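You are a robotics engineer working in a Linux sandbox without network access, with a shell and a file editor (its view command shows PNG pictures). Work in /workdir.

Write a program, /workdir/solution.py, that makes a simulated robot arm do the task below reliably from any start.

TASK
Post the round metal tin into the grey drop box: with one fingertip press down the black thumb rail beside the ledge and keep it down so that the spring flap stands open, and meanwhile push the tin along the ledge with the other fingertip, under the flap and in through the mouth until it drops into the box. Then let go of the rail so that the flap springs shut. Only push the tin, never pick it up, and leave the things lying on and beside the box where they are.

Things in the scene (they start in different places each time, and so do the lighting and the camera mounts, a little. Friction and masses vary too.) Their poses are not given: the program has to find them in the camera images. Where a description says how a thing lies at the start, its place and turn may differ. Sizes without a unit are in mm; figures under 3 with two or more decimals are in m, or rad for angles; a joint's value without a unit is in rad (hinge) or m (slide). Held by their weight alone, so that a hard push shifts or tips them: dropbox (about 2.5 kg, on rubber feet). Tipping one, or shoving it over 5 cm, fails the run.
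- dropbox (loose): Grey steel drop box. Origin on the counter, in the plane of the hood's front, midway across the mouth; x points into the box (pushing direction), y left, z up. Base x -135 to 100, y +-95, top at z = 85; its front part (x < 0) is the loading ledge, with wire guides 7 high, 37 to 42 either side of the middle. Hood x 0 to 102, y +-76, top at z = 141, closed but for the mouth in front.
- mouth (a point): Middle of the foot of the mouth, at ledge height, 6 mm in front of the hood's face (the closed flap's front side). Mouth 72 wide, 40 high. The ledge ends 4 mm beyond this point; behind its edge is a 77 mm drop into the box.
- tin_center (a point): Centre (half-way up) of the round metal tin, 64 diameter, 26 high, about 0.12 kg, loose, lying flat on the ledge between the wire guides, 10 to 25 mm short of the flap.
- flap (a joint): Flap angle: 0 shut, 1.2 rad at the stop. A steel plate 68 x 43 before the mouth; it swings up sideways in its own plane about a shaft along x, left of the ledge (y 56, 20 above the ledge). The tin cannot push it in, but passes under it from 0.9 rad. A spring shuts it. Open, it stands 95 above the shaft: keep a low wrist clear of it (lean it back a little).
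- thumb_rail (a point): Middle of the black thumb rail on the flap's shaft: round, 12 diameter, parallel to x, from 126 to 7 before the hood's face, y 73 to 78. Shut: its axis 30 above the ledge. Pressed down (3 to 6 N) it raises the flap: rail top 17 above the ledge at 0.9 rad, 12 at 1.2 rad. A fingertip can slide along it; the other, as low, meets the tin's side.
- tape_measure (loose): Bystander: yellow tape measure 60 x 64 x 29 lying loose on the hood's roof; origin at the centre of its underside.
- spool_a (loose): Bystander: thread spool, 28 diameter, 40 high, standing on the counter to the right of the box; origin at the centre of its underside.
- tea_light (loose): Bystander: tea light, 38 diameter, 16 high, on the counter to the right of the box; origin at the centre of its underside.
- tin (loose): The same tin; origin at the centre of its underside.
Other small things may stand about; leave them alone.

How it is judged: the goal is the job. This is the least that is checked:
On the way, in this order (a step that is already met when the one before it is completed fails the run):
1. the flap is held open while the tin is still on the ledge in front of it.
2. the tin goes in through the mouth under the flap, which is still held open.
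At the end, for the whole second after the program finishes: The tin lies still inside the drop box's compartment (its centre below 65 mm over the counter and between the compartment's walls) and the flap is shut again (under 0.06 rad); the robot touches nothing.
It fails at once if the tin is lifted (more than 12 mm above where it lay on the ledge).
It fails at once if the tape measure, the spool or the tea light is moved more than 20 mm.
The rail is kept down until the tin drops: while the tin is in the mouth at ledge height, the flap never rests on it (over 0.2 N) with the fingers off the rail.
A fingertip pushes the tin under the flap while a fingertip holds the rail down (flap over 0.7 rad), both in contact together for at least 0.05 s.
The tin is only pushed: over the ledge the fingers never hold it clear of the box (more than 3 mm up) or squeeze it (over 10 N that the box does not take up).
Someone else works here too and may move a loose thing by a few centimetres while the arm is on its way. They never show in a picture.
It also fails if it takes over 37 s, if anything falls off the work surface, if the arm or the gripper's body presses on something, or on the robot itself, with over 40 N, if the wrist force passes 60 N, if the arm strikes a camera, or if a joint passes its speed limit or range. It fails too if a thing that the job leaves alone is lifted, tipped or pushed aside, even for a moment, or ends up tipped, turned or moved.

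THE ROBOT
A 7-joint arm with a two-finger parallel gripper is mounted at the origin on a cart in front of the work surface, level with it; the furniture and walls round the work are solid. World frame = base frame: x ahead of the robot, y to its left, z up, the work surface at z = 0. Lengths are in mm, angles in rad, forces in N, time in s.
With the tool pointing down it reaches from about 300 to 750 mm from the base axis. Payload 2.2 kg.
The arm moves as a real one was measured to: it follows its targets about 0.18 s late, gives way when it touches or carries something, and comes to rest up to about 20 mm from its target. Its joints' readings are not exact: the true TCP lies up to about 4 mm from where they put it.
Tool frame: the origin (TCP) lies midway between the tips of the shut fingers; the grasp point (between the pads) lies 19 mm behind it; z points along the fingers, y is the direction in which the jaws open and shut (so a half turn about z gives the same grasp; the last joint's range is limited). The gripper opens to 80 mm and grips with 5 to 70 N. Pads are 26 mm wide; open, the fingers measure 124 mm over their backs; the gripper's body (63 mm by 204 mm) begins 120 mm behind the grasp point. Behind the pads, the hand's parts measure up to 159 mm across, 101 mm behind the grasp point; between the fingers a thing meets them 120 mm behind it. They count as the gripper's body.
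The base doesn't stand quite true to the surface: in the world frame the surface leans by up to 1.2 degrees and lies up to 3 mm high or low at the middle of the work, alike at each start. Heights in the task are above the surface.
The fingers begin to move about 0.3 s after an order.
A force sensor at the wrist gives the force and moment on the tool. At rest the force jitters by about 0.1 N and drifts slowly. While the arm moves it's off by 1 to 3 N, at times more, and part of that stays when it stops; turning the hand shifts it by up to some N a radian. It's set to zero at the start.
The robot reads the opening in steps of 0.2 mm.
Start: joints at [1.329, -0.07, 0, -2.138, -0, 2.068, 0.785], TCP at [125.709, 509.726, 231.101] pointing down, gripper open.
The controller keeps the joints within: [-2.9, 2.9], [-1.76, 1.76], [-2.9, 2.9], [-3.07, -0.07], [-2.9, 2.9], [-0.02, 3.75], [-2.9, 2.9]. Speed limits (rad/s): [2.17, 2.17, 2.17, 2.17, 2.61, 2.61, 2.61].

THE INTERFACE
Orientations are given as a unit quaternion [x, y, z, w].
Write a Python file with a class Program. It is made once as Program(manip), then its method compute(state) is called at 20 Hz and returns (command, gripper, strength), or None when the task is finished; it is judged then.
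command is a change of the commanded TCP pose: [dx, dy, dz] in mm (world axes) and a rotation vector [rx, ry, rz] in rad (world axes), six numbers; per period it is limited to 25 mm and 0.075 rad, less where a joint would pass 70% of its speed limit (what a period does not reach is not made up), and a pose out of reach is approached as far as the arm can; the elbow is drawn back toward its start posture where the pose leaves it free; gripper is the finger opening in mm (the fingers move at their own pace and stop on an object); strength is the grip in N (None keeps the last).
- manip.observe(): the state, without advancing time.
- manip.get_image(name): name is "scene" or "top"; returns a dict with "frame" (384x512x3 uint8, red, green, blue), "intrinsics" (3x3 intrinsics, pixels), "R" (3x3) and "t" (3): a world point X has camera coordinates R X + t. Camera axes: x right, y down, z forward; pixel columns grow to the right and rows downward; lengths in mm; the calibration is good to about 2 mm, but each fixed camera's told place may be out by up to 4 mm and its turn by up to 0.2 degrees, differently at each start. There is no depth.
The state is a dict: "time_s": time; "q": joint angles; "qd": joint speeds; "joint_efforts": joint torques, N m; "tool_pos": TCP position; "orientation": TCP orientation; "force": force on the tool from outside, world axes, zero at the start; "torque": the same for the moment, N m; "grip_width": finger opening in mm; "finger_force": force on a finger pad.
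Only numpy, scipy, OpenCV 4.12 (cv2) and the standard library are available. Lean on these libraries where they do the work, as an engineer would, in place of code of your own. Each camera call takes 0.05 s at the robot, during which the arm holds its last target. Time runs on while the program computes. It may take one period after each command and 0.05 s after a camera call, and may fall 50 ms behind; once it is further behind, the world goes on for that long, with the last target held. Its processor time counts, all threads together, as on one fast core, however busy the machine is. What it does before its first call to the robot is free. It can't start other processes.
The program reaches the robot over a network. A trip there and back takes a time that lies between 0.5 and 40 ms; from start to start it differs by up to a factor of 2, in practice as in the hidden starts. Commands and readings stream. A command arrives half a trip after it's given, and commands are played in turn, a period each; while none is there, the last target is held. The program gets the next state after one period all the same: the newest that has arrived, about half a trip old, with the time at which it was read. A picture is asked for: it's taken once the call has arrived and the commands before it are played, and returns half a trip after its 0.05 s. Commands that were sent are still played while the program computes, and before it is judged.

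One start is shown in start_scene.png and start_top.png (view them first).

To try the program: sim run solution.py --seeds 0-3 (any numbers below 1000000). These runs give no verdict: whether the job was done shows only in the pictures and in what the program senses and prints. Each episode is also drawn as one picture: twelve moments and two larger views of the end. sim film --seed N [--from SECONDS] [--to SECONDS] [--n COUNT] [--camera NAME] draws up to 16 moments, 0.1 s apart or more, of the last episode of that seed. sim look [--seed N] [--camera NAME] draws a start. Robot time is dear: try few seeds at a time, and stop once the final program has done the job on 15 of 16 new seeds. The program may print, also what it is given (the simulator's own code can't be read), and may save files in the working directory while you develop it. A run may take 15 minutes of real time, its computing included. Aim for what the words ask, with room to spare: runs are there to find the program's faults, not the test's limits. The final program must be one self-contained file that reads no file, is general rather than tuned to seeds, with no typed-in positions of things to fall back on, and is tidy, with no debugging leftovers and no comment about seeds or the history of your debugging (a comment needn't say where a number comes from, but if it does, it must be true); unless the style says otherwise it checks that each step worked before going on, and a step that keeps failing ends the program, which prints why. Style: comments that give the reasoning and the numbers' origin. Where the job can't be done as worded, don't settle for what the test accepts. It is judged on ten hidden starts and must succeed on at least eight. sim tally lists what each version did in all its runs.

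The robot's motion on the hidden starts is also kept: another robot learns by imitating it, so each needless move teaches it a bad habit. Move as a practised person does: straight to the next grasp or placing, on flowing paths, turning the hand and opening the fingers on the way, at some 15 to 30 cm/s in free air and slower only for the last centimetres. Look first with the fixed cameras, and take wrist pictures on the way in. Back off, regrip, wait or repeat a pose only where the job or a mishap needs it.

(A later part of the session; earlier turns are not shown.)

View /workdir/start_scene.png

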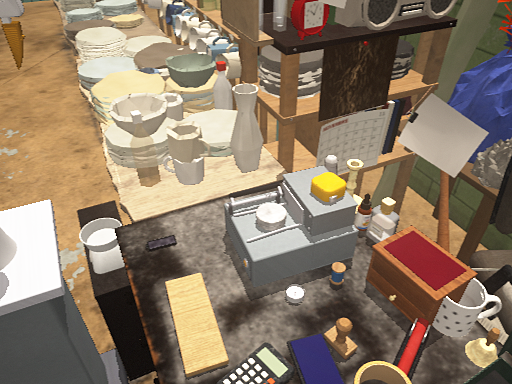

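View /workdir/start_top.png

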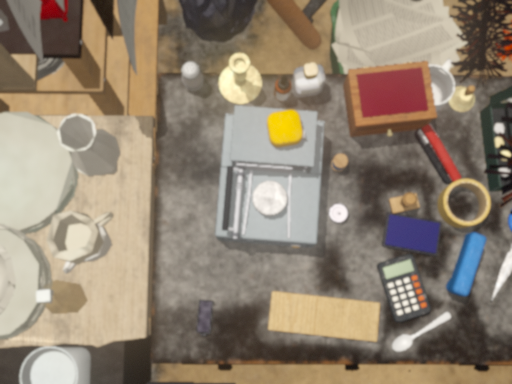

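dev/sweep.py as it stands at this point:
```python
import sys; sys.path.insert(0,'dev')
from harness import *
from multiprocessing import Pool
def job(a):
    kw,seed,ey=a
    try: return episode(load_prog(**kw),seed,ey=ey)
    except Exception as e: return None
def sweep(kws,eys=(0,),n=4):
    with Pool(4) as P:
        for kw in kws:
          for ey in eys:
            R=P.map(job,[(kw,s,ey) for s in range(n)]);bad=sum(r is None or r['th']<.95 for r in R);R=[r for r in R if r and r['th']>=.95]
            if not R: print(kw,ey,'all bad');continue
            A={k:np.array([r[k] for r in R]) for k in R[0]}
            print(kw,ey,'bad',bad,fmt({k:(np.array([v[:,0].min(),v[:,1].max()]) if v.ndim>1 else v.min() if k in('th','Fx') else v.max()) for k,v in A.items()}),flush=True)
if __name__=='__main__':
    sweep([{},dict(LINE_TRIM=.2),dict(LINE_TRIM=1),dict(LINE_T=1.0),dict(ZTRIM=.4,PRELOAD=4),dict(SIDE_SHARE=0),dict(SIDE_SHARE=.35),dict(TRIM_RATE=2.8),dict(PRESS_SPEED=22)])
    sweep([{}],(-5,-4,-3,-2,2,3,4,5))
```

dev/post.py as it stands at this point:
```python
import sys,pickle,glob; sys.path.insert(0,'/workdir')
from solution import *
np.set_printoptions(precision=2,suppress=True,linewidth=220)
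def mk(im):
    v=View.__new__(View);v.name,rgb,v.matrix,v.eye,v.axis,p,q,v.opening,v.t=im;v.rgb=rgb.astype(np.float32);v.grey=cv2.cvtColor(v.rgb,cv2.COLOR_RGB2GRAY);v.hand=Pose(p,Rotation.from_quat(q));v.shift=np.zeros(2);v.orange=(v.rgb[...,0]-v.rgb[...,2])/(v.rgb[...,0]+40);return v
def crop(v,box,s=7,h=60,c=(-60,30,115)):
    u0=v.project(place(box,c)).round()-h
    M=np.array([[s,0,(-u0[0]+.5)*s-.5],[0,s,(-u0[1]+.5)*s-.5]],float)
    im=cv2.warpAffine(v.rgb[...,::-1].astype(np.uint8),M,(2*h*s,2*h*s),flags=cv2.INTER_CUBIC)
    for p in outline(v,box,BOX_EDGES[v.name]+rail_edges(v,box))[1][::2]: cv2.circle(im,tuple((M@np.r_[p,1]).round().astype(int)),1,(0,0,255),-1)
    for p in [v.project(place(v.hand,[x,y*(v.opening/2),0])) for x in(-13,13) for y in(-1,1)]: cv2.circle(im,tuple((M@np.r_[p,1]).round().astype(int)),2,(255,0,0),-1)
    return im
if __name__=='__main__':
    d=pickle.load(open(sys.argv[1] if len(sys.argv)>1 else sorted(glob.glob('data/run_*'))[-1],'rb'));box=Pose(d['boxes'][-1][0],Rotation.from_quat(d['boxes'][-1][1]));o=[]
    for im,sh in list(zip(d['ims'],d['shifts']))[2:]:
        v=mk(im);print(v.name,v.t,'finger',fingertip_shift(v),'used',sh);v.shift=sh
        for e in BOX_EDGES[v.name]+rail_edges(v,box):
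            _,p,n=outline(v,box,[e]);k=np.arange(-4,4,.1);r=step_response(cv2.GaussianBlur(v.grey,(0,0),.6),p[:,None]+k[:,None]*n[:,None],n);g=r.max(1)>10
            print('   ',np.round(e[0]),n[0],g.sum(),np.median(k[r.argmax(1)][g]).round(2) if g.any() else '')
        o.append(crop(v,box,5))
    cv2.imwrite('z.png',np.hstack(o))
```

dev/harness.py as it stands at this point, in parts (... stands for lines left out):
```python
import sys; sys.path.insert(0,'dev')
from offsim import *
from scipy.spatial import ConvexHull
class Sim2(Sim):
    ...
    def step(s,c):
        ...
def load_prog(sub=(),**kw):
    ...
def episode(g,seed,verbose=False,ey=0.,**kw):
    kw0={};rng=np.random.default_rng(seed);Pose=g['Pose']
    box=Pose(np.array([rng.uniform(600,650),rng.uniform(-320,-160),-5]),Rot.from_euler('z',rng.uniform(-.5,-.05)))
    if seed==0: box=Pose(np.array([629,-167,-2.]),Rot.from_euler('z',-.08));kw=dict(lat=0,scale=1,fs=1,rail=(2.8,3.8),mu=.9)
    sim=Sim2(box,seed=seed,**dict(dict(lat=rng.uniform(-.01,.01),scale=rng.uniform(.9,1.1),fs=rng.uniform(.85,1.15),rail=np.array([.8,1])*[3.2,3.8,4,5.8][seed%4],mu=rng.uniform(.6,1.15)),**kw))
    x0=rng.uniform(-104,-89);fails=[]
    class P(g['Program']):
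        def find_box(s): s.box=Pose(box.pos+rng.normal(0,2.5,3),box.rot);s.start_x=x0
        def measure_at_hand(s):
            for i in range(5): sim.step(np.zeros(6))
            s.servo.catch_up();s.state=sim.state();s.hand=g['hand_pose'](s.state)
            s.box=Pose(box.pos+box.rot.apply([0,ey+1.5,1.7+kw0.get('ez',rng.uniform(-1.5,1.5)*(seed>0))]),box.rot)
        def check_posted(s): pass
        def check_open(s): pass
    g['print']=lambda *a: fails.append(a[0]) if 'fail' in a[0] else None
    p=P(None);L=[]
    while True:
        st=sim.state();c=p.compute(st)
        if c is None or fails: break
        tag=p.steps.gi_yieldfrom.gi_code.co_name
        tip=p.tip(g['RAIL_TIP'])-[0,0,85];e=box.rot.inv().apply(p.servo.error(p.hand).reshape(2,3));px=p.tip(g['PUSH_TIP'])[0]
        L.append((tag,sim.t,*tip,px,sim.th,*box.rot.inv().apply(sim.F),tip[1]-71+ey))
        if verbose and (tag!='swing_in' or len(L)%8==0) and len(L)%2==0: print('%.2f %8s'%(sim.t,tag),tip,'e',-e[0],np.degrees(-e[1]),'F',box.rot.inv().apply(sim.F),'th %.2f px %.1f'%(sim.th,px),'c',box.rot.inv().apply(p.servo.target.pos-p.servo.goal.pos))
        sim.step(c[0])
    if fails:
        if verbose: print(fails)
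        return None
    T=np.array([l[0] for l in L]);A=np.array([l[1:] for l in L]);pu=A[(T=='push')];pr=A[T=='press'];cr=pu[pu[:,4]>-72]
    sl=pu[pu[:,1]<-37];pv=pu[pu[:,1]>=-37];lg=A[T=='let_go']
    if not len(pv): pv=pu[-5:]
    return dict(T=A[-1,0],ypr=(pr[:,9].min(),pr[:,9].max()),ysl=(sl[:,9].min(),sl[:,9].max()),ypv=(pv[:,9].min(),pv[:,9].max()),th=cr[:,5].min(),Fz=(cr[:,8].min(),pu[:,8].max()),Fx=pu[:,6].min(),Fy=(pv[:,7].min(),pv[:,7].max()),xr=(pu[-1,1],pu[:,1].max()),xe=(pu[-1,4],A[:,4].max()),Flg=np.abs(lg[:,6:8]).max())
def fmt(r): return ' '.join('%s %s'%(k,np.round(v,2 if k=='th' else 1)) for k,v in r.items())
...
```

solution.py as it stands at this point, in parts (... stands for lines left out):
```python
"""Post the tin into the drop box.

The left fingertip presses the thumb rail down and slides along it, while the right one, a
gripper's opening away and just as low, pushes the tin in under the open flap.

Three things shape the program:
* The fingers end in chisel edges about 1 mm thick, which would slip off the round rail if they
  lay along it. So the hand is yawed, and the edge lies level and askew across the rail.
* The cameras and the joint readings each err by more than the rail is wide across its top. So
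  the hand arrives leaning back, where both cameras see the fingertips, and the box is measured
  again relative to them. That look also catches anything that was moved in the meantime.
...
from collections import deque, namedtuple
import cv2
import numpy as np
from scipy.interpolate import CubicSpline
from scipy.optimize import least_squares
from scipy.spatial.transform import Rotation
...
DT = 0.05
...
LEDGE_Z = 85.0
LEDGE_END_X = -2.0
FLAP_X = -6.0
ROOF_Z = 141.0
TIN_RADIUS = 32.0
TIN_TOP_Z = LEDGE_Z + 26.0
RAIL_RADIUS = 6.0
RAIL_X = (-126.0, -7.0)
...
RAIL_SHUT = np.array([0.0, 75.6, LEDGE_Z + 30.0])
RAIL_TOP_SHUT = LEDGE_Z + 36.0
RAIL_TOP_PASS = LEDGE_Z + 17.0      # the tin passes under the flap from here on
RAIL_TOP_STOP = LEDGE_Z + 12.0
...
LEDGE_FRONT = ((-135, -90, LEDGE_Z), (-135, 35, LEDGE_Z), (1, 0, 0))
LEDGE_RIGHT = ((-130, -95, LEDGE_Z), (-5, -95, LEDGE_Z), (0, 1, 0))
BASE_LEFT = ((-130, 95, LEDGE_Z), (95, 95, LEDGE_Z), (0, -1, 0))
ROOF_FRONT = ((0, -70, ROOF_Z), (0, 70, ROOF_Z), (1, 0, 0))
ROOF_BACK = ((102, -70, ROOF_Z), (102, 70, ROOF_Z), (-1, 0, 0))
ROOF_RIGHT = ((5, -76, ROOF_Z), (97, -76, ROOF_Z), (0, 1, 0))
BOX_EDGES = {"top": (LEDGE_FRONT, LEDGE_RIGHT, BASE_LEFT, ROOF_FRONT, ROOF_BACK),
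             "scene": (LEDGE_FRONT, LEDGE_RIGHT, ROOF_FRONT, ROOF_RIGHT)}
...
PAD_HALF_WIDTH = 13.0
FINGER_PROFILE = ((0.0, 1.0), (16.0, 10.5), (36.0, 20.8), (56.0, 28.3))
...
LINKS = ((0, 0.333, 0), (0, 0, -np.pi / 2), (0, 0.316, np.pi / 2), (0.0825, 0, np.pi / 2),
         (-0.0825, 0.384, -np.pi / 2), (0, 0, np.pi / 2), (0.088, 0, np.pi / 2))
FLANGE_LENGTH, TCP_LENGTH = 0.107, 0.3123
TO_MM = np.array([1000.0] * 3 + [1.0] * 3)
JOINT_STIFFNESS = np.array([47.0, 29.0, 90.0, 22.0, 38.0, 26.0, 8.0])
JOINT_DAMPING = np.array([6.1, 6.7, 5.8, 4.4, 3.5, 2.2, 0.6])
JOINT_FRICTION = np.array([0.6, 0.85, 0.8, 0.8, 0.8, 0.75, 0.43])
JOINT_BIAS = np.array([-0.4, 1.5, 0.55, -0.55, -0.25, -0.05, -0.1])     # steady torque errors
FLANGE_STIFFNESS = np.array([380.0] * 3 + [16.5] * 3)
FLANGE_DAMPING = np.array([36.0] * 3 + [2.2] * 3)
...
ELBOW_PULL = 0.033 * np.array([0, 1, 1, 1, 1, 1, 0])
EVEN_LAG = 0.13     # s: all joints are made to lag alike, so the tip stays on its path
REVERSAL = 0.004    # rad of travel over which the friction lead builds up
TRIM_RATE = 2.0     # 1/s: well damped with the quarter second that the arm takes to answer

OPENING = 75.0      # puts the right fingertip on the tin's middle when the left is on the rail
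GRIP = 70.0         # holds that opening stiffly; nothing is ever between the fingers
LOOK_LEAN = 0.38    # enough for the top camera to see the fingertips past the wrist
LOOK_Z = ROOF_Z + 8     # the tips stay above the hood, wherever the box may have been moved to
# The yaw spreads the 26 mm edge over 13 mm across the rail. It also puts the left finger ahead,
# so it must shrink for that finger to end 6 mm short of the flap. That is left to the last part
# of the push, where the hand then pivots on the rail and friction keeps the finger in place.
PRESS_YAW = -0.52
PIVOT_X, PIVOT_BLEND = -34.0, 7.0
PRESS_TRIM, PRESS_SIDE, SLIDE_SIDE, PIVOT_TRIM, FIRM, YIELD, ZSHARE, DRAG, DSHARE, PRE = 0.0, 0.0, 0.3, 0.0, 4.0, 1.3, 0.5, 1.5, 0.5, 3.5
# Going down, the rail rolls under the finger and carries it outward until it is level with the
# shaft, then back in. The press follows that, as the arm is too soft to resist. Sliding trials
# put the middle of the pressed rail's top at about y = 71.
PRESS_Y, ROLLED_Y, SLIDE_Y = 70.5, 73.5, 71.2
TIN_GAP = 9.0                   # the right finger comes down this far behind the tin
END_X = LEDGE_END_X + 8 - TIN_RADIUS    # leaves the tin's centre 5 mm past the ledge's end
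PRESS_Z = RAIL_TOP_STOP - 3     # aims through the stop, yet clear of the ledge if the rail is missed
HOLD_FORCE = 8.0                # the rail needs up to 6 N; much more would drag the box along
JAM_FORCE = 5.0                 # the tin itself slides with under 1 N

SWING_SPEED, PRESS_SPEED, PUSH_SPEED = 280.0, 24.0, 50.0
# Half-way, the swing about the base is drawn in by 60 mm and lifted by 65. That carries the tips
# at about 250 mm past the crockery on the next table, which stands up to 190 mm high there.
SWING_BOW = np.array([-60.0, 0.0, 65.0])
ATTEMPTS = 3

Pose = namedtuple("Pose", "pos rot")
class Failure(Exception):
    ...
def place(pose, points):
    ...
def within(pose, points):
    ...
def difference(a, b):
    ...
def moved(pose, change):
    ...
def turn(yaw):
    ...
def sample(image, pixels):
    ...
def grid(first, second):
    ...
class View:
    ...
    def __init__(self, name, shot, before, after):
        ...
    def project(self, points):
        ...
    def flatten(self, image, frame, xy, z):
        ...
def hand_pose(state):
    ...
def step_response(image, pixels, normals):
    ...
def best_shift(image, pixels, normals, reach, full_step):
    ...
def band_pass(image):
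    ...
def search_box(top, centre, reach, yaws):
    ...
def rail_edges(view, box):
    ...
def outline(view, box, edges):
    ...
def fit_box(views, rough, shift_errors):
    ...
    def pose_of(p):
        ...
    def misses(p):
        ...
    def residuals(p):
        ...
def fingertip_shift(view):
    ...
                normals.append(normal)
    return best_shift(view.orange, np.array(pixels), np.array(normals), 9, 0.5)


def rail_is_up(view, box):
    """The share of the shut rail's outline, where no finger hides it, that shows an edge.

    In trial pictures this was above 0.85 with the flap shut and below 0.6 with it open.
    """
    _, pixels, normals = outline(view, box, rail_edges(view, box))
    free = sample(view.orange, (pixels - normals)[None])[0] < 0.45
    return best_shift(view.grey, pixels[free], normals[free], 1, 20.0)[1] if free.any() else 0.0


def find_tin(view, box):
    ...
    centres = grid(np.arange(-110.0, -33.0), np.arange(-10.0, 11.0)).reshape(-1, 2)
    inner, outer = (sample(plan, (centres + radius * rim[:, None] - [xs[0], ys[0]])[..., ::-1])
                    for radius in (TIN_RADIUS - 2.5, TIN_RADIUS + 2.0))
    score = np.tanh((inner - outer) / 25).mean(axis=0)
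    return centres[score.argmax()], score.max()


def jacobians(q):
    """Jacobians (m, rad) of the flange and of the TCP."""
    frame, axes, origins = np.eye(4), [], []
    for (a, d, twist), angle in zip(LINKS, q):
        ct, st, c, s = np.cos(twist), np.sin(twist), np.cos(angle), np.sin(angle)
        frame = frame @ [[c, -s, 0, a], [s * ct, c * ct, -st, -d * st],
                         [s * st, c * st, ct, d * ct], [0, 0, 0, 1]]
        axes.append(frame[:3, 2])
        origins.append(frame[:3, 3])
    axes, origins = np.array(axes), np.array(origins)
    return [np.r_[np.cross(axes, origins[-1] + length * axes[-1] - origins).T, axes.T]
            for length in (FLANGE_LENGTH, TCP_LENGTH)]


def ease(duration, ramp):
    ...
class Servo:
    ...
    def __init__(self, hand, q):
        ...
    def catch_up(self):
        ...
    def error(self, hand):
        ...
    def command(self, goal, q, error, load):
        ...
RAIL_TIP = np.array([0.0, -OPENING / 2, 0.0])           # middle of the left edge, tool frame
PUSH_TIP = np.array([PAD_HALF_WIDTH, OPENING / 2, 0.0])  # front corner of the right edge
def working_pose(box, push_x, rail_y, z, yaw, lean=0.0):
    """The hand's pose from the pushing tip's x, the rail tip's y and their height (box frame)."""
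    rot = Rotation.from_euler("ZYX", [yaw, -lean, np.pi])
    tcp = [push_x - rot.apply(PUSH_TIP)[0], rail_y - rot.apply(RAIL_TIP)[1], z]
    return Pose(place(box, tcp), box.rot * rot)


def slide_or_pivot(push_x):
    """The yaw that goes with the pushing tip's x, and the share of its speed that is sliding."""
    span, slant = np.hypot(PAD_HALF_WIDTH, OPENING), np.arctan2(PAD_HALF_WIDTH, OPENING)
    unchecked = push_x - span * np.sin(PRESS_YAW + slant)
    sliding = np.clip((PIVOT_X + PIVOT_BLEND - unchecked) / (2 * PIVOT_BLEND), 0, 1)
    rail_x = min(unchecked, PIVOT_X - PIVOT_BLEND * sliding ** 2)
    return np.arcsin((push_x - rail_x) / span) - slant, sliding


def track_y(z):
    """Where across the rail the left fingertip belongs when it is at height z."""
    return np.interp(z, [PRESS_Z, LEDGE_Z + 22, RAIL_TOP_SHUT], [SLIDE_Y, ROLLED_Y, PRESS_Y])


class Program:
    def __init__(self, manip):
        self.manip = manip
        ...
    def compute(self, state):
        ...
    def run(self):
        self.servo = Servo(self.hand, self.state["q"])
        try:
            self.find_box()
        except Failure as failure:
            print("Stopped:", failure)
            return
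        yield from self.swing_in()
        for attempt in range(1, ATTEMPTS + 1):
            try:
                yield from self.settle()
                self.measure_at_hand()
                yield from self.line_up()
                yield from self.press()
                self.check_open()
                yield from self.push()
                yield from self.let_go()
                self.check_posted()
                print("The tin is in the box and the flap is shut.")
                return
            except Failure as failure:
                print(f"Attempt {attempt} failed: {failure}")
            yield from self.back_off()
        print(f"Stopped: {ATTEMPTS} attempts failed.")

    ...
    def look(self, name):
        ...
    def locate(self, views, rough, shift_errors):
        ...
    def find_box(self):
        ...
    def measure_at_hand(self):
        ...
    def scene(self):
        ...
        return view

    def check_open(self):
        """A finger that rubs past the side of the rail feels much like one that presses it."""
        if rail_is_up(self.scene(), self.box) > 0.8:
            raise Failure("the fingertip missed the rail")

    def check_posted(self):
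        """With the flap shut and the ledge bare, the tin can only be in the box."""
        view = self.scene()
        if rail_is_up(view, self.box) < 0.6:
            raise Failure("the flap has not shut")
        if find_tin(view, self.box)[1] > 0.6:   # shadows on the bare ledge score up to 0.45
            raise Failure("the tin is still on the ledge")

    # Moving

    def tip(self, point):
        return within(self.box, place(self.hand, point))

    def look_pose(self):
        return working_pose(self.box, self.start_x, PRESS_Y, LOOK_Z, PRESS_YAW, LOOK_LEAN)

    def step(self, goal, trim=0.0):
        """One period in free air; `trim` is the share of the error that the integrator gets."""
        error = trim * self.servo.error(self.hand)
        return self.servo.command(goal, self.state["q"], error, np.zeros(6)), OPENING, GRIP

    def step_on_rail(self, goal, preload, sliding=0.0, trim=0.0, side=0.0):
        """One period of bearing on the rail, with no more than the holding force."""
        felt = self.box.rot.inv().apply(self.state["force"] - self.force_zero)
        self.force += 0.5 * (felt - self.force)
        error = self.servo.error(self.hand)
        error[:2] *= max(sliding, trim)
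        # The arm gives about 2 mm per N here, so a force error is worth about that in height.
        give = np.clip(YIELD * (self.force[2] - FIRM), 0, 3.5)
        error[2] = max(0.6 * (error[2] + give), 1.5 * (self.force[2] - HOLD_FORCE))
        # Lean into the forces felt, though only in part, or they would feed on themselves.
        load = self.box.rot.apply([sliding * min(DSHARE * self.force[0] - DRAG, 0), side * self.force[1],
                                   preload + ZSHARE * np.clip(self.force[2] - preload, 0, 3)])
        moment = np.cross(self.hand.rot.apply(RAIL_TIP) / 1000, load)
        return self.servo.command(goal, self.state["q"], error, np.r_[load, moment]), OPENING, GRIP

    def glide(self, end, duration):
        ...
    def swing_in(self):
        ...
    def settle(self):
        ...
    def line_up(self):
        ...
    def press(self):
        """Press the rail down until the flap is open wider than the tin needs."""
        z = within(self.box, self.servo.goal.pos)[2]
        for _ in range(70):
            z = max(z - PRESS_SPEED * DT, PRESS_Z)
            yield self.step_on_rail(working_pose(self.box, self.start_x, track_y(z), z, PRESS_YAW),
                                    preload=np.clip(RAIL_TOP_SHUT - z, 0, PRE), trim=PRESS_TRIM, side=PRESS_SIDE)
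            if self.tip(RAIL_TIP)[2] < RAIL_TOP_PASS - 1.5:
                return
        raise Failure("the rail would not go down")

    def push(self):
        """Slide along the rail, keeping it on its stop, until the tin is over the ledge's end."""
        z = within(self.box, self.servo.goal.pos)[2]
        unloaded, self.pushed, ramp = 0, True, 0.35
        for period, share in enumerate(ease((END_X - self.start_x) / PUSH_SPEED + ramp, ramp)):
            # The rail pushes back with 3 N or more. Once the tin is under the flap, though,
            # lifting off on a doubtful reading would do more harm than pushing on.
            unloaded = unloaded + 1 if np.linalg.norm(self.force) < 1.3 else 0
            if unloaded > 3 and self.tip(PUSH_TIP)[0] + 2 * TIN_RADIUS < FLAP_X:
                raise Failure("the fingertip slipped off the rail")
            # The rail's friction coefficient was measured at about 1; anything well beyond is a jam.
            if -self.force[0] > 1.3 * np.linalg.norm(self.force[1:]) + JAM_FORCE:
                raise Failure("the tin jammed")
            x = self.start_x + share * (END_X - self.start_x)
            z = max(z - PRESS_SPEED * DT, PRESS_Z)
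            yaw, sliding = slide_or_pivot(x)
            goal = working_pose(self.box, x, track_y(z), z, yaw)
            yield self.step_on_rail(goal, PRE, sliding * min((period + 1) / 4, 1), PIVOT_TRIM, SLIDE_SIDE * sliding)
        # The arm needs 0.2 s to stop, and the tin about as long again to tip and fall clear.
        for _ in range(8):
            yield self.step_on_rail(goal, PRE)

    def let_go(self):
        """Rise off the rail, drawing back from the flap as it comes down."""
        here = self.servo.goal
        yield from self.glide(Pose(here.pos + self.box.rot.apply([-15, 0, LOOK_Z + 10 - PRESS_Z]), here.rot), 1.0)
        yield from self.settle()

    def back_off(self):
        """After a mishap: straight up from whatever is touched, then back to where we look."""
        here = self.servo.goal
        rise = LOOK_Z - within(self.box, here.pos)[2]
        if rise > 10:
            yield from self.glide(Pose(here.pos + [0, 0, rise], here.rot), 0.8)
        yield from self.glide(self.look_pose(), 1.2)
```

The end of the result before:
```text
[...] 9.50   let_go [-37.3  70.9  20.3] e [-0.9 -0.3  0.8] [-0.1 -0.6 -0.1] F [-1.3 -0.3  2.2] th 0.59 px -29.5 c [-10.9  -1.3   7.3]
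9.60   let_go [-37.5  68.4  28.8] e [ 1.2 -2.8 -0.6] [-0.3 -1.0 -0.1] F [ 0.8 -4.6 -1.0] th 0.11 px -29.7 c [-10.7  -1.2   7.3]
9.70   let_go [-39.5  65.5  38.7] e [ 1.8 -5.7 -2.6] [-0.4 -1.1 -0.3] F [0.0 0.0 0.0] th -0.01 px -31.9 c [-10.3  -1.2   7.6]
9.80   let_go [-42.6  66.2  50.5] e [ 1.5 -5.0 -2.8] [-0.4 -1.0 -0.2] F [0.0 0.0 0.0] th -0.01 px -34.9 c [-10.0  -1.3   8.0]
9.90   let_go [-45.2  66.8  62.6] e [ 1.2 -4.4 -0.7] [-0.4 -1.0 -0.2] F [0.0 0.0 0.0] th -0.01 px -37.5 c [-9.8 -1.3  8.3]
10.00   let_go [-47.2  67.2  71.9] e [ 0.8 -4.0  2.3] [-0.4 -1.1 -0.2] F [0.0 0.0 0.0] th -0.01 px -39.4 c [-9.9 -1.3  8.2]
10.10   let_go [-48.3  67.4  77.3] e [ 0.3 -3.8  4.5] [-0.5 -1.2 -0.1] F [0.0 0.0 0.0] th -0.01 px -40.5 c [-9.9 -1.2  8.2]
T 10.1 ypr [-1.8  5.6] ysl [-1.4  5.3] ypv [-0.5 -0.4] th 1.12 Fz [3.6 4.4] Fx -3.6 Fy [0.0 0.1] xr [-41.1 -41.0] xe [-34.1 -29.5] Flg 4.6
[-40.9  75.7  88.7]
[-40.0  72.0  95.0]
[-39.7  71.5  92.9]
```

```bash
cd /workdir && python3 - <<'E'
s=open('solution.py').read()
def rep(a,b):
    global s
    assert s.count(a)==1,a
    s=s.replace(a,b)
rep('''    sliding = np.clip((PIVOT_X + PIVOT_BLEND - unchecked) / (2 * PIVOT_BLEND), 0, 1)
    rail_x = min(unchecked, PIVOT_X - PIVOT_BLEND * sliding ** 2)
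    return np.arcsin((push_x - rail_x) / span) - slant, sliding
''','''    left = (PIVOT_X + PIVOT_BLEND - unchecked) / (2 * PIVOT_BLEND)
    rail_x = PIVOT_X - PIVOT_BLEND * max(left, 0) ** 2 if left < 1 else unchecked
    return np.arcsin((push_x - rail_x) / span) - slant, np.clip(1 + left + FADE, 0, 1)
''')
rep("PRESS_TRIM, PRESS_SIDE,","FADE, GO_Y, GO_YAW, GO_T = 0.0, 0.0, -0.45, 1.0\nPRESS_TRIM, PRESS_SIDE,")
rep('''        here = self.servo.goal
        yield from self.glide(Pose(here.pos + self.box.rot.apply([-15, 0, LOOK_Z + 10 - PRESS_Z]), here.rot), 1.0)
''','''        yield from self.glide(working_pose(self.box, END_X - 35, SLIDE_Y + GO_Y, LOOK_Z + 10, GO_YAW), GO_T)
''')
open('solution.py','w').write(s)
E
cat > dev/sw3.py <<'E'
from sweep import *
sweep([{},dict(FADE=-.3),dict(PRESS_Y=69),dict(PRESS_Y=69,PRESS_TRIM=.5),dict(PRESS_Y=69,ROLLED_Y=72),dict(PRESS_Y=69,PRESS_SIDE=.3),dict(SLIDE_SIDE=0),dict(GO_Y=8),dict(GO_YAW=-.1),dict(GO_YAW=-.1,GO_Y=8),dict(DRAG=3.2,DSHARE=0),dict(DRAG=1.2,DSHARE=.7),dict(PRE=4),dict(ZSHARE=.8)],n=8)
E
nproc; cd /workdir; time OMP_NUM_THREADS=1 python3 dev/sw3.py
```

```text
4
{} 0 bad 0 T 10.7 ypr [-2.0  5.8] ysl [-2.6  5.6] ypv [-1.2  0.9] th 1.05 Fz [3.1 6.0] Fx -4.5 Fy [-1.3  0.8] xr [-36.9 -34.1] xe [-30.0 -26.4] Flg 4.1
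{'FADE': -0.3} 0 bad 0 T 10.7 ypr [-2.0  5.8] ysl [-2.6  5.6] ypv [-1.2  0.8] th 1.06 Fz [3.1 6.2] Fx -4.5 Fy [-1.5  0.8] xr [-38.1 -35.3] xe [-31.1 -27.5] Flg 4.3
{'PRESS_Y': 69} 0 bad 0 T 10.7 ypr [-3.5  4.5] ysl [-1.9  4.3] ypv [-0.6  1.1] th 1.05 Fz [3.0 6.0] Fx -4.6 Fy [-1.2  0.7] xr [-36.9 -34.1] xe [-30.0 -26.3] Flg 4.0
{'PRESS_Y': 69, 'PRESS_TRIM': 0.5} 0 bad 0 T 10.7 ypr [-3.5  4.6] ysl [-2.4  4.4] ypv [-1.3  1.0] th 1.05 Fz [3.1 6.0] Fx -4.5 Fy [-1.3  0.7] xr [-36.9 -34.1] xe [-29.9 -26.3] Flg 4.1
{'PRESS_Y': 69, 'ROLLED_Y': 72} 0 bad 0 T 10.7 ypr [-3.5  4.4] ysl [-1.8  4.2] ypv [-0.7  1.1] th 1.05 Fz [3.0 6.0] Fx -4.6 Fy [-1.2  0.7] xr [-37.1 -34.1] xe [-30.1 -26.3] Flg 4.0
{'PRESS_Y': 69, 'PRESS_SIDE': 0.3} 0 bad 0 T 10.7 ypr [-3.5  4.4] ysl [-2.0  4.1] ypv [-0.7  1.1] th 1.05 Fz [3.0 6.0] Fx -4.7 Fy [-1.2  0.7] xr [-37.0 -34.1] xe [-30.0 -26.3] Flg 3.9
{'SLIDE_SIDE': 0} 0 bad 0 T 10.7 ypr [-2.0  5.8] ysl [-1.6  5.6] ypv [-1.2  0.9] th 1.06 Fz [3.1 5.8] Fx -4.5 Fy [-0.8  0.8] xr [-36.9 -34.1] xe [-30.0 -26.3] Flg 4.2
{'GO_Y': 8} 0 bad 0 T 10.7 ypr [-2.0  5.8] ysl [-2.6  5.6] ypv [-1.2  0.9] th 1.05 Fz [3.1 6.0] Fx -4.5 Fy [-1.3  0.8] xr [-36.9 -34.1] xe [-30.0 -26.4] Flg 4.0
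{'GO_YAW': -0.1} 0 bad 0 T 10.7 ypr [-2.0  5.8] ysl [-2.6  5.6] ypv [-1.2  0.9] th 1.05 Fz [3.1 6.0] Fx -4.5 Fy [-1.3  0.8] xr [-36.9 -34.1] xe [-30.0 -26.3] Flg 3.5
{'GO_YAW': -0.1, 'GO_Y': 8} 0 bad 0 T 10.7 ypr [-2.0  5.8] ysl [-2.6  5.6] ypv [-1.2  0.9] th 1.05 Fz [3.1 6.0] Fx -4.5 Fy [-1.3  0.8] xr [-36.9 -34.1] xe [-30.0 -26.3] Flg 3.6
{'DRAG': 3.2, 'DSHARE': 0} 0 bad 0 T 10.7 ypr [-2.0  5.8] ysl [-2.6  5.6] ypv [-0.7  0.8] th 1.08 Fz [3.1 6.1] Fx -4.6 Fy [-1.4  0.7] xr [-37.5 -36.0] xe [-30.6 -28.2] Flg 4.4
{'DRAG': 1.2, 'DSHARE': 0.7} 0 bad 0 T 10.7 ypr [-2.0  5.8] ysl [-2.7  5.6] ypv [-1.6  0.9] th 1.04 Fz [3.0 6.0] Fx -4.4 Fy [-1.4  0.8] xr [-36.7 -33.3] xe [-29.7 -25.6] Flg 4.2
{'PRE': 4} 0 bad 0 T 10.7 ypr [-2.0  5.8] ysl [-2.6  5.6] ypv [-1.4  0.9] th 1.06 Fz [3.1 6.0] Fx -4.5 Fy [-1.3  0.8] xr [-36.9 -34.1] xe [-30.0 -26.3] Flg 4.2
{'ZSHARE': 0.8} 0 bad 0 T 10.7 ypr [-2.0  5.8] ysl [-2.7  5.5] ypv [-1.4  1.1] th 1.05 Fz [2.9 6.3] Fx -4.8 Fy [-1.3  0.9] xr [-37.0 -33.8] xe [-30.0 -26.0] Flg 4.0

real	0m41.985s
user	2m32.922s
sys	0m0.237s
```

```bash
cd /workdir && cat > dev/sw3.py <<'E'
from sweep import *
E=(-7,-5,-4,-3,3,4,5,7)
sweep([dict(PRESS_Y=69,SLIDE_SIDE=0,FADE=.15,GO_YAW=-.1)],E,n=8)
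sweep([dict(PRESS_Y=70,SLIDE_SIDE=0.3,FADE=.15,GO_YAW=-.1)],E,n=8)
E
OMP_NUM_THREADS=1 python3 dev/sw3.py | cut -d'}' -f2; cp solution.py /tmp/new.py; cp dev/solution_v8.py solution.py; OMP_NUM_THREADS=1 python3 -c "
import sys; sys.path.insert(0,'dev')
from sweep import *
sweep([{}],(-5,-4,-3,0,3,4,5),n=8)"; cp /tmp/new.py solution.py
```

```text
 -7 bad 7 T 10.4 ypr [-10.1  -4.8] ysl [-7.2 -5.0] ypv [-5.6 -1.3] th 1.16 Fz [2.6 5.0] Fx -4.7 Fy [0.1 1.9] xr [-33.3 -33.2] xe [-26.6 -24.9] Flg 3.7
 -5 bad 0 T 10.7 ypr [-8.5 -0.1] ysl [-5.7 -0.3] ypv [-5.4 -0.2] th 1.05 Fz [2.8 5.7] Fx -4.6 Fy [-0.5  1.7] xr [-35.7 -32.5] xe [-28.8 -24.4] Flg 4.0
 -4 bad 0 T 10.7 ypr [-7.5  0.7] ysl [-4.9  0.5] ypv [-4.3  0.1] th 1.06 Fz [2.8 5.7] Fx -4.6 Fy [-0.5  1.7] xr [-35.9 -32.8] xe [-29.0 -25.0] Flg 3.8
 -3 bad 0 T 10.7 ypr [-6.5  1.6] ysl [-3.9  1.4] ypv [-3.2  0.4] th 1.06 Fz [2.9 5.7] Fx -4.6 Fy [-0.6  1.5] xr [-36.1 -33.1] xe [-29.1 -25.2] Flg 4.0
 3 bad 0 T 10.7 ypr [-0.5  7.4] ysl [0.3 7.2] ypv [0.4 3.2] th 1.04 Fz [3.0 5.9] Fx -4.6 Fy [-1.2  0.0] xr [-37.1 -34.0] xe [-30.1 -26.4] Flg 2.9
 4 bad 0 T 10.7 ypr [0.5 8.4] ysl [0.5 8.2] ypv [0.6 4.1] th 1.04 Fz [3.0 5.9] Fx -4.6 Fy [-1.5  0.0] xr [-37.3 -34.0] xe [-30.3 -26.6] Flg 2.8
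 5 bad 0 T 10.7 ypr [1.5 9.3] ysl [0.6 9.2] ypv [0.8 5.1] th 1.04 Fz [3.0 6.0] Fx -4.5 Fy [-1.8  0.0] xr [-37.4 -34.0] xe [-30.5 -26.9] Flg 3.0
 7 bad 2 T 10.6 ypr [ 3.5 11.1] ysl [ 1.8 11.2] ypv [ 1.3 11.2] th 1.07 Fz [1.6 4.6] Fx -4.1 Fy [-1.5  2.5] xr [-37.2 -34.7] xe [-30.3 -28.2] Flg 3.9
 -7 bad 7 T 10.4 ypr [-9.1 -2.6] ysl [-7.1 -2.9] ypv [-7.1 -3.2] th 1.15 Fz [2.7 4.9] Fx -4.4 Fy [0.2 1.7] xr [-33.1 -33.1] xe [-26.4 -24.5] Flg 3.3
 -5 bad 1 T 10.7 ypr [-7.4  0.7] ysl [-7.2  0.5] ypv [-7.0 -1.0] th 0.99 Fz [2.7 5.4] Fx -4.6 Fy [-1.1  1.7] xr [-35.7 -32.1] xe [-28.8 -23.4] Flg 4.3
 -4 bad 0 T 10.7 ypr [-6.5  1.5] ysl [-6.4  1.3] ypv [-5.0 -0.1] th 1.06 Fz [2.8 5.9] Fx -4.4 Fy [-1.0  1.7] xr [-35.8 -32.8] xe [-28.8 -24.9] Flg 3.5
 -3 bad 0 T 10.7 ypr [-5.5  2.5] ysl [-5.3  2.3] ypv [-4.0  0.2] th 1.06 Fz [2.8 5.9] Fx -4.4 Fy [-1.0  1.6] xr [-35.9 -33.1] xe [-29.0 -25.2] Flg 4.4
 3 bad 0 T 10.7 ypr [0.5 8.3] ysl [0.2 8.1] ypv [0.3 3.5] th 1.04 Fz [3.0 6.0] Fx -4.5 Fy [-1.6  0.0] xr [-37.0 -34.0] xe [-30.1 -26.5] Flg 2.9
 4 bad 0 T 10.7 ypr [1.5 9.3] ysl [0.4 9.1] ypv [0.5 4.5] th 1.04 Fz [3.0 6.1] Fx -4.5 Fy [-1.9  0.0] xr [-37.2 -34.1] xe [-30.3 -26.7] Flg 2.9
 5 bad 0 T 10.7 ypr [ 2.5 10.2] ysl [ 0.6 10.0] ypv [0.7 5.1] th 1.04 Fz [3.0 6.2] Fx -4.5 Fy [-2.2  0.1] xr [-37.3 -34.2] xe [-30.4 -26.9] Flg 3.0
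 7 bad 1 T 10.5 ypr [ 4.5 12.0] ysl [ 0.9 11.8] ypv [1.2 7.2] th 1.06 Fz [2.2 6.2] Fx -4.1 Fy [-2.3  1.0] xr [-37.4 -34.3] xe [-30.4 -27.8] Flg 3.0
{} -5 bad 7 T 10.5 ypr [-6.9  0.2] ysl [-6.6 -1.7] ypv [-4.7 -3.5] th 1.23 Fz [6.6 7.7] Fx -5.1 Fy [-0.2  1.3] xr [-22.9 -22.8] xe [-28.2 -26.6] Flg 2.1
{} -4 bad 2 T 10.6 ypr [-6.0  1.9] ysl [-7.5  1.5] ypv [-6.9 -2.0] th 1.12 Fz [2.9 8.2] Fx -5.8 Fy [-1.0  1.1] xr [-24.0 -22.3] xe [-29.1 -26.6] Flg 3.6
{} -3 bad 0 T 10.6 ypr [-5.0  2.9] ysl [-7.1  2.5] ypv [-5.8 -1.1] th 1.08 Fz [2.9 8.2] Fx -5.8 Fy [-1.0  0.9] xr [-24.1 -22.1] xe [-29.1 -26.7] Flg 2.8
{} 0 bad 0 T 10.6 ypr [-2.0  5.8] ysl [-4.2  5.4] ypv [-3.0  1.1] th 1.08 Fz [3.0 8.2] Fx -5.8 Fy [-1.7  0.4] xr [-24.1 -22.3] xe [-29.1 -26.8] Flg 3.0
{} 3 bad 0 T 10.6 ypr [1.0 8.8] ysl [-1.2  8.4] ypv [-0.1  4.2] th 1.07 Fz [3.2 7.5] Fx -5.8 Fy [-2.1 -0.2] xr [-23.8 -21.9] xe [-29.0 -26.4] Flg 3.2
{} 4 bad 1 T 10.6 ypr [2.0 9.8] ysl [-0.2  9.4] ypv [0.9 8.3] th 1.07 Fz [2.1 7.1] Fx -5.8 Fy [-1.9  1.4] xr [-23.7 -21.4] xe [-29.0 -26.5] Flg 3.4
{} 5 bad 1 T 10.7 ypr [ 3.0 10.8] ysl [-0.0 10.3] ypv [ 0.2 11.0] th 1.02 Fz [1.1 7.0] Fx -6.3 Fy [-2.4  3.4] xr [-23.7 -21.0] xe [-28.9 -26.0] Flg 5.7
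```

```bash
cd /workdir && cat dev/post.py | head -30; cat > dev/avg.py <<'E'
from post import *
import glob
acc={}
for f in sorted(glob.glob('data/run_*')):
    d=pickle.load(open(f,'rb'))
    for k,(it,isc) in enumerate(((0,1),(2,3))):
        try:
            box=Pose(d['boxes'][k][0],Rotation.from_quat(d['boxes'][k][1]))
            v=mk(d['ims'][it]);v.shift=d['shifts'][it]
            xs=np.arange(10,-60,-.125);ys=np.arange(95,30,-.125)
            acc.setdefault('top',[]).append(v.flatten(v.grey,box,grid(xs,ys),110))
            v=mk(d['ims'][isc]);v.shift=d['shifts'][isc]
            g=grid(np.arange(150,80,-.125),np.arange(-60,10,.125));P=np.stack([g[...,1],np.full(g.shape[:2],56.),g[...,0]],-1)
            acc.setdefault('sc',[]).append(sample(v.grey,v.project(place(box,P.reshape(-1,3))).reshape(g.shape)))
        except Exception as e: print(f,e)
a=np.median(acc['top'],0);b=np.median(acc['sc'],0)
a=a+1.5*(a-cv2.GaussianBlur(a,(0,0),12))
a=cv2.cvtColor(np.clip(a,0,255).astype(np.uint8),cv2.COLOR_GRAY2BGR);b=cv2.cvtColor(np.clip(b,0,255).astype(np.uint8),cv2.COLOR_GRAY2BGR)
for x in range(-50,10,10):
    for y in range(40,95,10): cv2.circle(a,(int((95-y)*8),int((10-x)*8)),2,(0,0,255),-1)
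    cv2.putText(a,str(x),(0,int((10-x)*8)),0,.5,(0,0,255));cv2.putText(b,str(x),(int((x+60)*8),15),0,.5,(0,0,255))
    for z in range(85,150,10): cv2.circle(b,(int((x+60)*8),int((150-z)*8)),2,(0,0,255),-1)
for y in range(40,95,10): cv2.putText(a,str(y),(int((95-y)*8),15),0,.5,(0,0,255))
cv2.imwrite('/tmp/avg.png',np.hstack([a,b]))
E
python3 dev/avg.py
```

View /tmp/avg.png

```text
import sys,pickle,glob; sys.path.insert(0,'/workdir')
from solution import *
np.set_printoptions(precision=2,suppress=True,linewidth=220)
def mk(im):
    v=View.__new__(View);v.name,rgb,v.matrix,v.eye,v.axis,p,q,v.opening,v.t=im;v.rgb=rgb.astype(np.float32);v.grey=cv2.cvtColor(v.rgb,cv2.COLOR_RGB2GRAY);v.hand=Pose(p,Rotation.from_quat(q));v.shift=np.zeros(2);v.orange=(v.rgb[...,0]-v.rgb[...,2])/(v.rgb[...,0]+40);return v
def crop(v,box,s=7,h=60,c=(-60,30,115)):
    u0=v.project(place(box,c)).round()-h
    M=np.array([[s,0,(-u0[0]+.5)*s-.5],[0,s,(-u0[1]+.5)*s-.5]],float)
    im=cv2.warpAffine(v.rgb[...,::-1].astype(np.uint8),M,(2*h*s,2*h*s),flags=cv2.INTER_CUBIC)
    for p in outline(v,box,BOX_EDGES[v.name]+rail_edges(v,box))[1][::2]: cv2.circle(im,tuple((M@np.r_[p,1]).round().astype(int)),1,(0,0,255),-1)
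    for p in [v.project(place(v.hand,[x,y*(v.opening/2),0])) for x in(-13,13) for y in(-1,1)]: cv2.circle(im,tuple((M@np.r_[p,1]).round().astype(int)),2,(255,0,0),-1)
    return im
if __name__=='__main__':
    d=pickle.load(open(sys.argv[1] if len(sys.argv)>1 else sorted(glob.glob('data/run_*'))[-1],'rb'));box=Pose(d['boxes'][-1][0],Rotation.from_quat(d['boxes'][-1][1]));o=[]
    for im,sh in list(zip(d['ims'],d['shifts']))[2:]:
        v=mk(im);print(v.name,v.t,'finger',fingertip_shift(v),'used',sh);v.shift=sh
        for e in BOX_EDGES[v.name]+rail_edges(v,box):
            _,p,n=outline(v,box,[e]);k=np.arange(-4,4,.1);r=step_response(cv2.GaussianBlur(v.grey,(0,0),.6),p[:,None]+k[:,None]*n[:,None],n);g=r.max(1)>10
            print('   ',np.round(e[0]),n[0],g.sum(),np.median(k[r.argmax(1)][g]).round(2) if g.any() else '')
        o.append(crop(v,box,5))
    cv2.imwrite('z.png',np.hstack(o))
```

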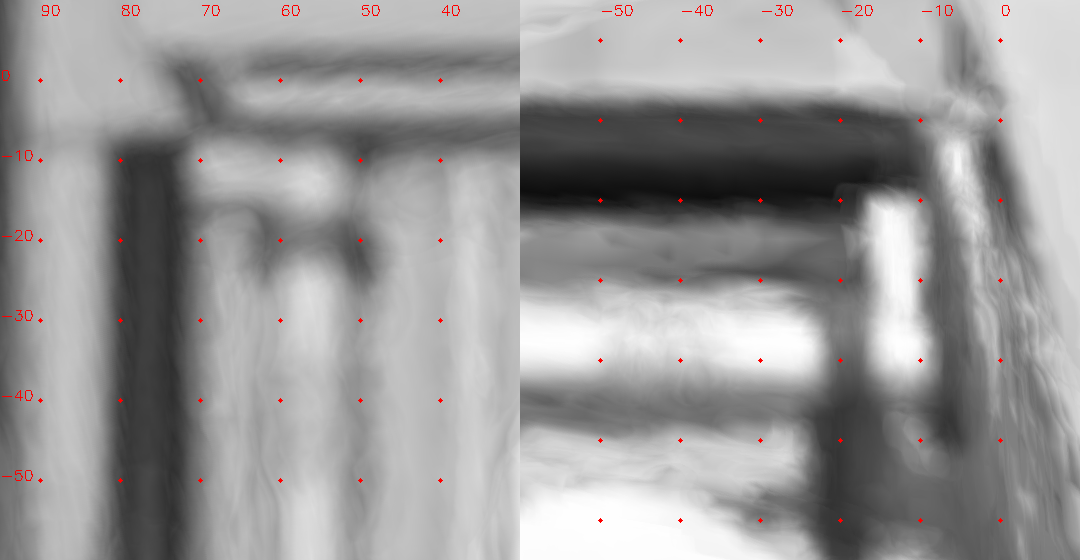

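```bash
cd /workdir && cat > dev/warm.py <<'E'
from post import *
import glob
def warmth(v,box,P):
    c=sample(v.rgb,v.project(place(box,P))[None])[0];return (c[:,0]-c[:,2])/(c[:,0]+c[:,2])*100,c.mean(1)
def wall(x,y=0):
    a=np.radians(np.linspace(200,250,6));return np.array([[x+32*np.cos(t),y+32*np.sin(t),85+z] for t in a for z in (8,13,18)])
ref=np.array([[x,y,85.] for x in np.linspace(-110,-20,6) for y in(-80,-65,-50)])
for f in sorted(glob.glob('data/run_*')):
    d=pickle.load(open(f,'rb'));box=Pose(d['boxes'][1][0],Rotation.from_quat(d['boxes'][1][1]));o=[]
    vt=mk(d['ims'][2]);vt.shift=d['shifts'][2];tin=find_tin(vt,box)[0]
    for i,im in enumerate(d['ims']):
        if i<3 or im[0]!='scene' or i>9: continue
        v=mk(im);v.shift=d['shifts'][3];r=np.median(warmth(v,box,ref)[0])
        o.append('%d: start %5.1f mouth %5.1f'%(i,np.median(warmth(v,box,wall(*tin))[0])-r,np.median(warmth(v,box,wall(0))[0])-r))
    print(f[-9:],'ref %.1f'%r,' | '.join(o))
E
python3 dev/warm.py
```

```text
_1815.pkl ref 2.6 3: start   9.2 mouth   0.2 | 4: start   0.1 mouth  -0.3
_2003.pkl ref 0.8 3: start   9.1 mouth   0.4 | 4: start   1.8 mouth   1.4 | 5: start   1.3 mouth   0.4
_2005.pkl ref 1.0 3: start   5.9 mouth   0.0 | 4: start  -0.0 mouth  -0.4 | 5: start   0.0 mouth  -0.1
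_2007.pkl ref -0.2 3: start   8.0 mouth   0.1 | 4: start   0.3 mouth   0.2 | 5: start   0.3 mouth  -0.0
_2101.pkl ref 1.0 3: start   5.9 mouth   0.0 | 4: start   0.5 mouth   0.1
_2279.pkl ref 2.5 3: start   8.4 mouth   0.1 | 5: start   8.3 mouth   0.1 | 7: start   8.3 mouth   0.1 | 9: start   8.4 mouth   0.1
_2364.pkl ref -0.5 3: start   7.8 mouth   1.4 | 4: start   7.7 mouth   1.5 | 5: start  -0.1 mouth   0.1
_2368.pkl ref 1.2 3: start   7.8 mouth   0.2 | 4: start   7.5 mouth   0.3 | 5: start   2.6 mouth   0.0
_2370.pkl ref 6.6 3: start   7.5 mouth   0.9 | 4: start   7.1 mouth   2.2 | 5: start   1.0 mouth   0.6
_2369.pkl ref -0.5 3: start   8.1 mouth  -0.2 | 4: start   8.0 mouth  -0.4 | 5: start  -0.7 mouth   7.7 | 7: start  -0.1 mouth   7.9 | 8: start   0.0 mouth  -0.2 | 9: start  -0.6 mouth  -0.3
_2398.pkl ref 3.2 3: start   6.6 mouth   0.1 | 4: start   6.7 mouth   0.1 | 5: start   0.6 mouth  -0.2
_2401.pkl ref -1.2 3: start   8.8 mouth  -0.2 | 4: start   8.9 mouth  -0.2 | 5: start  -0.3 mouth  -0.1
```

```bash
cd /workdir && python3 - <<'E'
s=open('solution.py').read()
def rep(a,b):
    global s
    assert s.count(a)==1,a
    s=s.replace(a,b)
def between(a,b,new):
    global s
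    i=s.index(a);j=s.index(b,i);s=s[:i]+new+s[j:]
rep('''The left fingertip presses the thumb rail down and slides along it, while the right one, a
gripper's opening away and just as low, pushes the tin in under the open flap.
''','''The left fingertip presses the thumb rail down, slides along it and finally pivots on it, while
the right one, a gripper's opening away and just as low, pushes the tin in under the open flap.
''')
between("# The yaw spreads","SWING_SPEED,",'''# The yaw spreads the 26 mm edge over 13 mm across the rail, which a sliding finger needs. It also
# puts that finger ahead, and pictures show a crank on the rail from x = -16. So the finger stops
# with its front 5 mm short of the crank, and the hand pushes the rest by turning about it. The
# edge then ends up along the rail, but friction keeps a finger that is not sliding in place.
PRESS_YAW = -0.52
PIVOT_X = -16.0 - 5 - PAD_HALF_WIDTH
PIVOT_BLEND = 7.0               # the slide slows down over this last stretch
# Trials put the middle of the pressed rail's top at y = 70 to 73. Going down, the rail rolls under
# the finger and carries it outward by some 5 mm, then a little back. The press starts inboard and
# follows that, as the arm is too soft to resist.
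PRESS_Y, ROLLED_Y, SLIDE_Y = 69.5, 73.5, 71.7
TIN_GAP = 9.0                   # the right finger comes down this far behind the tin
# Aims the tin's centre 9 mm past the ledge's end, as the arm may stop about 4 mm short.
END_X = LEDGE_END_X + 9 - TIN_RADIUS
PRESS_Z = RAIL_TOP_STOP - 3     # aims through the stop, yet clear of the ledge if the rail is missed
RAIL_FORCE = 4.0                # measured on the rail just above its stop
HOLD_FORCE = 8.0                # the rail needs up to 6 N; much more would drag the box along
JAM_FORCE = 5.0                 # the tin itself slides with under 1 N

''')
rep('''    In trial pictures this was above 0.85 with the flap shut and below 0.6 with it open.
''','''    In trial pictures this was above 0.85 with the flap shut and below 0.6 with it wide open.
''')
rep('''def jacobians(q):''','''def tin_is_at(view, box, x):
    """Whether the scene camera sees the tin's side where it would be with its centre at x.

    The side is a warmer grey than the box. In trial pictures, sunlit or shaded, its warmth
    exceeded the ledge's by 0.06 to 0.09, and that of the empty place by less than 0.03.
    """
    def warmth(points):
        seen = sample(view.rgb, view.project(place(box, np.array(points)))[None])[0]
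        values = (seen[:, 0] - seen[:, 2]) / (seen[:, 0] + seen[:, 2] + 1)
        values = values[values < 0.3]       # anything warmer is a finger
        return np.median(values) if values.size else np.nan

    side = [(x + TIN_RADIUS * np.cos(angle), TIN_RADIUS * np.sin(angle), LEDGE_Z + height)
            for angle in np.radians(np.linspace(220, 250, 6)) for height in (9, 14, 19)]
    ledge = [(along, y, LEDGE_Z) for along in range(-110, -10, 15) for y in (-80, -65, -50)]
    return warmth(side) - warmth(ledge) > 0.04


def jacobians(q):''')
between("def slide_or_pivot","def track_y",'''def slide_or_pivot(push_x):
    """The yaw that goes with the pushing tip's x, and the share of the rail's drag to expect."""
    span, slant = np.hypot(PAD_HALF_WIDTH, OPENING), np.arctan2(PAD_HALF_WIDTH, OPENING)
    rail_x = push_x - span * np.sin(PRESS_YAW + slant)      # if the finger just slid on
    speed = (PIVOT_X + PIVOT_BLEND - rail_x) / (2 * PIVOT_BLEND)    # falls from 1 to 0 in the blend
    if speed < 1:
        rail_x = PIVOT_X - PIVOT_BLEND * max(speed, 0) ** 2
    # The drag does not fall with the speed, so it is let go only once the finger stands still.
    return np.arcsin((push_x - rail_x) / span) - slant, np.clip(1.15 + speed, 0, 1)


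''')
rep('''                yield from self.push()
''','''                yield from self.push()
                yield from self.see_it_drop()
''')
between("    def check_posted","    # Moving",'''    def check_posted(self):
        """With the flap shut and the ledge bare, the tin can only be in the box."""
        view = self.scene()
        if rail_is_up(view, self.box) < 0.6:
            raise Failure("the flap has not shut")
        if any(tin_is_at(view, self.box, x) for x in range(-80, 1, 10)):
            raise Failure("the tin is still on the ledge")

''')
between("    def step_on_rail","    def glide",'''    def step_on_rail(self, goal, preload=RAIL_FORCE, sliding=0.0):
        """One period of bearing on the rail; `sliding` is the share of its drag to expect."""
        felt = self.box.rot.inv().apply(self.state["force"] - self.force_zero)
        self.force += 0.5 * (felt - self.force)
        drag, _, bearing = self.force
        error = self.servo.error(self.hand)
        # While friction holds the finger, a sideways correction only winds the arm up like a spring.
        error[:2] *= sliding
        # Ease off on the stop, but by too little to matter to the flap if the reading is wrong.
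        # The arm gives about 2 mm per N here, so a force error is worth about that in height.
        ease_off = np.clip(1.3 * (bearing - RAIL_FORCE), 0, 3.5)
        error[2] = max(0.6 * (error[2] + ease_off), 1.5 * (bearing - HOLD_FORCE))
        # Lean into the forces felt, though only by half, or they would feed on themselves.
        load = self.box.rot.apply([sliding * min(drag / 2 - 1.5, 0), 0,
                                   preload + np.clip(bearing - preload, 0, 3) / 2])
        moment = np.cross(self.hand.rot.apply(RAIL_TIP) / 1000, load)
        return self.servo.command(goal, self.state["q"], error, np.r_[load, moment]), OPENING, GRIP

''')
rep("preload=np.clip(RAIL_TOP_SHUT - z, 0, PRE), trim=PRESS_TRIM, side=PRESS_SIDE)","preload=np.clip(RAIL_TOP_SHUT - z, 0, RAIL_FORCE))")
between("    def push(self)","    def back_off",'''    def push(self):
        """Slide along the rail, then pivot on it, until the tin is over the ledge's end."""
        z = within(self.box, self.servo.goal.pos)[2]
        unloaded, ramp, self.pushed = 0, 0.35, True
        for period, share in enumerate(ease((END_X - self.start_x) / PUSH_SPEED + ramp, ramp)):
            # The rail pushes back with about 3 N or more. Once the tin is under the flap, though,
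            # lifting off on a doubtful reading would do more harm than pushing on.
            unloaded = unloaded + 1 if np.linalg.norm(self.force) < 1.3 else 0
            if unloaded > 3 and self.tip(PUSH_TIP)[0] + 2 * TIN_RADIUS < FLAP_X:
                raise Failure("the fingertip slipped off the rail")
            # The rail's friction coefficient was measured at about 1; anything well beyond is a jam.
            if -self.force[0] > 1.3 * np.linalg.norm(self.force[1:]) + JAM_FORCE:
                raise Failure("the tin jammed")
            x = self.start_x + share * (END_X - self.start_x)
            z = max(z - PRESS_SPEED * DT, PRESS_Z)
            yaw, sliding = slide_or_pivot(x)
            yield self.step_on_rail(working_pose(self.box, x, track_y(z), z, yaw),
                                    sliding=sliding * min((period + 1) / 4, 1))

    def see_it_drop(self):
        """Keep the rail down until the mouth is seen empty, turning on by 4 mm while it is not."""
        x = END_X
        for creep in (0.0, 0.5, 0.5, 0.5):
            for _ in range(8):      # the tin takes about 0.4 s to tip and fall clear
                x += creep
                yaw, _ = slide_or_pivot(x)
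                yield self.step_on_rail(working_pose(self.box, x, SLIDE_Y, PRESS_Z, yaw))
            if not tin_is_at(self.scene(), self.box, 0):
                return
        raise Failure("the tin did not drop")

    def let_go(self):
        """Rise off the rail, drawing back from the flap as it comes down."""
        here = self.servo.goal
        away = self.box.rot.apply([-20.0, 0.0, LOOK_Z + 10 - PRESS_Z])
        yield from self.glide(Pose(here.pos + away, here.rot), 1.0)
        yield from self.settle()

''')
open('solution.py','w').write(s)
h=open('dev/harness.py').read()
h=h.replace("def check_open(s): pass","def check_open(s): pass\n        def scene(s): return None").replace("    g['print']=","    g['tin_is_at']=lambda *a: False\n    g['print']=")
h=h.replace("tag=p.steps.gi_yieldfrom.gi_code.co_name","tag=p.steps.gi_yieldfrom.gi_code.co_name.replace('see_it_drop','push')")
open('dev/harness.py','w').write(h)
E
cat > dev/sw3.py <<'E'
from sweep import *
sweep([{}],(-6,-5,-3,0,3,5,6),n=8)
E
OMP_NUM_THREADS=1 python3 dev/sw3.py; cat > dev/chk3.py <<'E'
from post import *
for f in sorted(glob.glob('data/run_*')):
    d=pickle.load(open(f,'rb'));box=Pose(d['boxes'][1][0],Rotation.from_quat(d['boxes'][1][1]));o=[]
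    for i,im in enumerate(d['ims']):
        if i<3 or im[0]!='scene' or i>9: continue
        v=mk(im);v.shift=d['shifts'][3];o.append('%d:'%i+''.join('#' if tin_is_at(v,box,x) else '.' for x in range(-80,1,10)))
    print(f[-9:],*o)
E
python3 dev/chk3.py
```

```text
{} -6 bad 3 T 10.4 ypr [-8.9 -1.6] ysl [-6.0 -1.8] ypv [-5.7 -1.0] th 1.09 Fz [2.9 4.7] Fx -4.3 Fy [-0.3  1.7] xr [-35.4 -33.8] xe [-27.5 -23.6] Flg 4.5
{} -5 bad 0 T 10.7 ypr [-8.0  0.3] ysl [-5.2  0.1] ypv [-4.9  0.0] th 1.06 Fz [2.9 5.7] Fx -4.6 Fy [-0.4  1.8] xr [-35.6 -32.6] xe [-27.7 -23.3] Flg 4.6
{} -3 bad 0 T 10.7 ypr [-6.0  2.0] ysl [-3.4  1.8] ypv [-2.9  0.6] th 1.06 Fz [3.0 5.7] Fx -4.6 Fy [-0.5  1.3] xr [-36.0 -33.1] xe [-28.0 -24.2] Flg 4.2
{} 0 bad 0 T 10.7 ypr [-3.0  4.9] ysl [-0.5  4.8] ypv [-0.2  1.3] th 1.05 Fz [3.1 5.9] Fx -4.7 Fy [-0.8  0.5] xr [-36.5 -33.7] xe [-28.5 -24.8] Flg 4.0
{} 3 bad 0 T 10.7 ypr [0.0 7.9] ysl [0.3 7.7] ypv [0.4 3.7] th 1.04 Fz [3.1 5.9] Fx -4.6 Fy [-1.4  0.0] xr [-37.0 -33.9] xe [-29.1 -25.4] Flg 3.6
{} 5 bad 0 T 10.7 ypr [2.0 9.8] ysl [0.6 9.6] ypv [0.9 5.5] th 1.04 Fz [3.1 6.1] Fx -4.5 Fy [-2.0  0.1] xr [-37.3 -34.0] xe [-29.4 -25.9] Flg 3.4
{} 6 bad 1 T 10.6 ypr [ 3.0 10.6] ysl [ 0.8 10.5] ypv [1.1 7.4] th 1.07 Fz [2.7 6.1] Fx -4.2 Fy [-1.9  0.6] xr [-37.4 -35.0] xe [-29.5 -27.3] Flg 3.2
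_1815.pkl 3:.######.. 4:.........
_2003.pkl 3:..######. 4:......... 5:.........
_2005.pkl 3:.######.. 4:......... 5:.........
_2007.pkl 3:..#####.. 4:......... 5:.........
_2101.pkl 3:.######.. 4:..#####..
_2279.pkl 3:.######.. 5:.######.. 7:.######.. 9:.######..
_2364.pkl 3:...#####. 4:...#####. 5:.........
_2368.pkl 3:..#####.. 4:..#####.. 5:.........
_2370.pkl 3:..######. 4:..######. 5:.........
_2369.pkl 3:..#####.. 4:..#####.. 5:.......## 7:.......## 8:......... 9:.........
_2398.pkl 3:..#####.. 4:..#####.. 5:.........
_2401.pkl 3:..#####.. 4:..#####.. 5:.........
```

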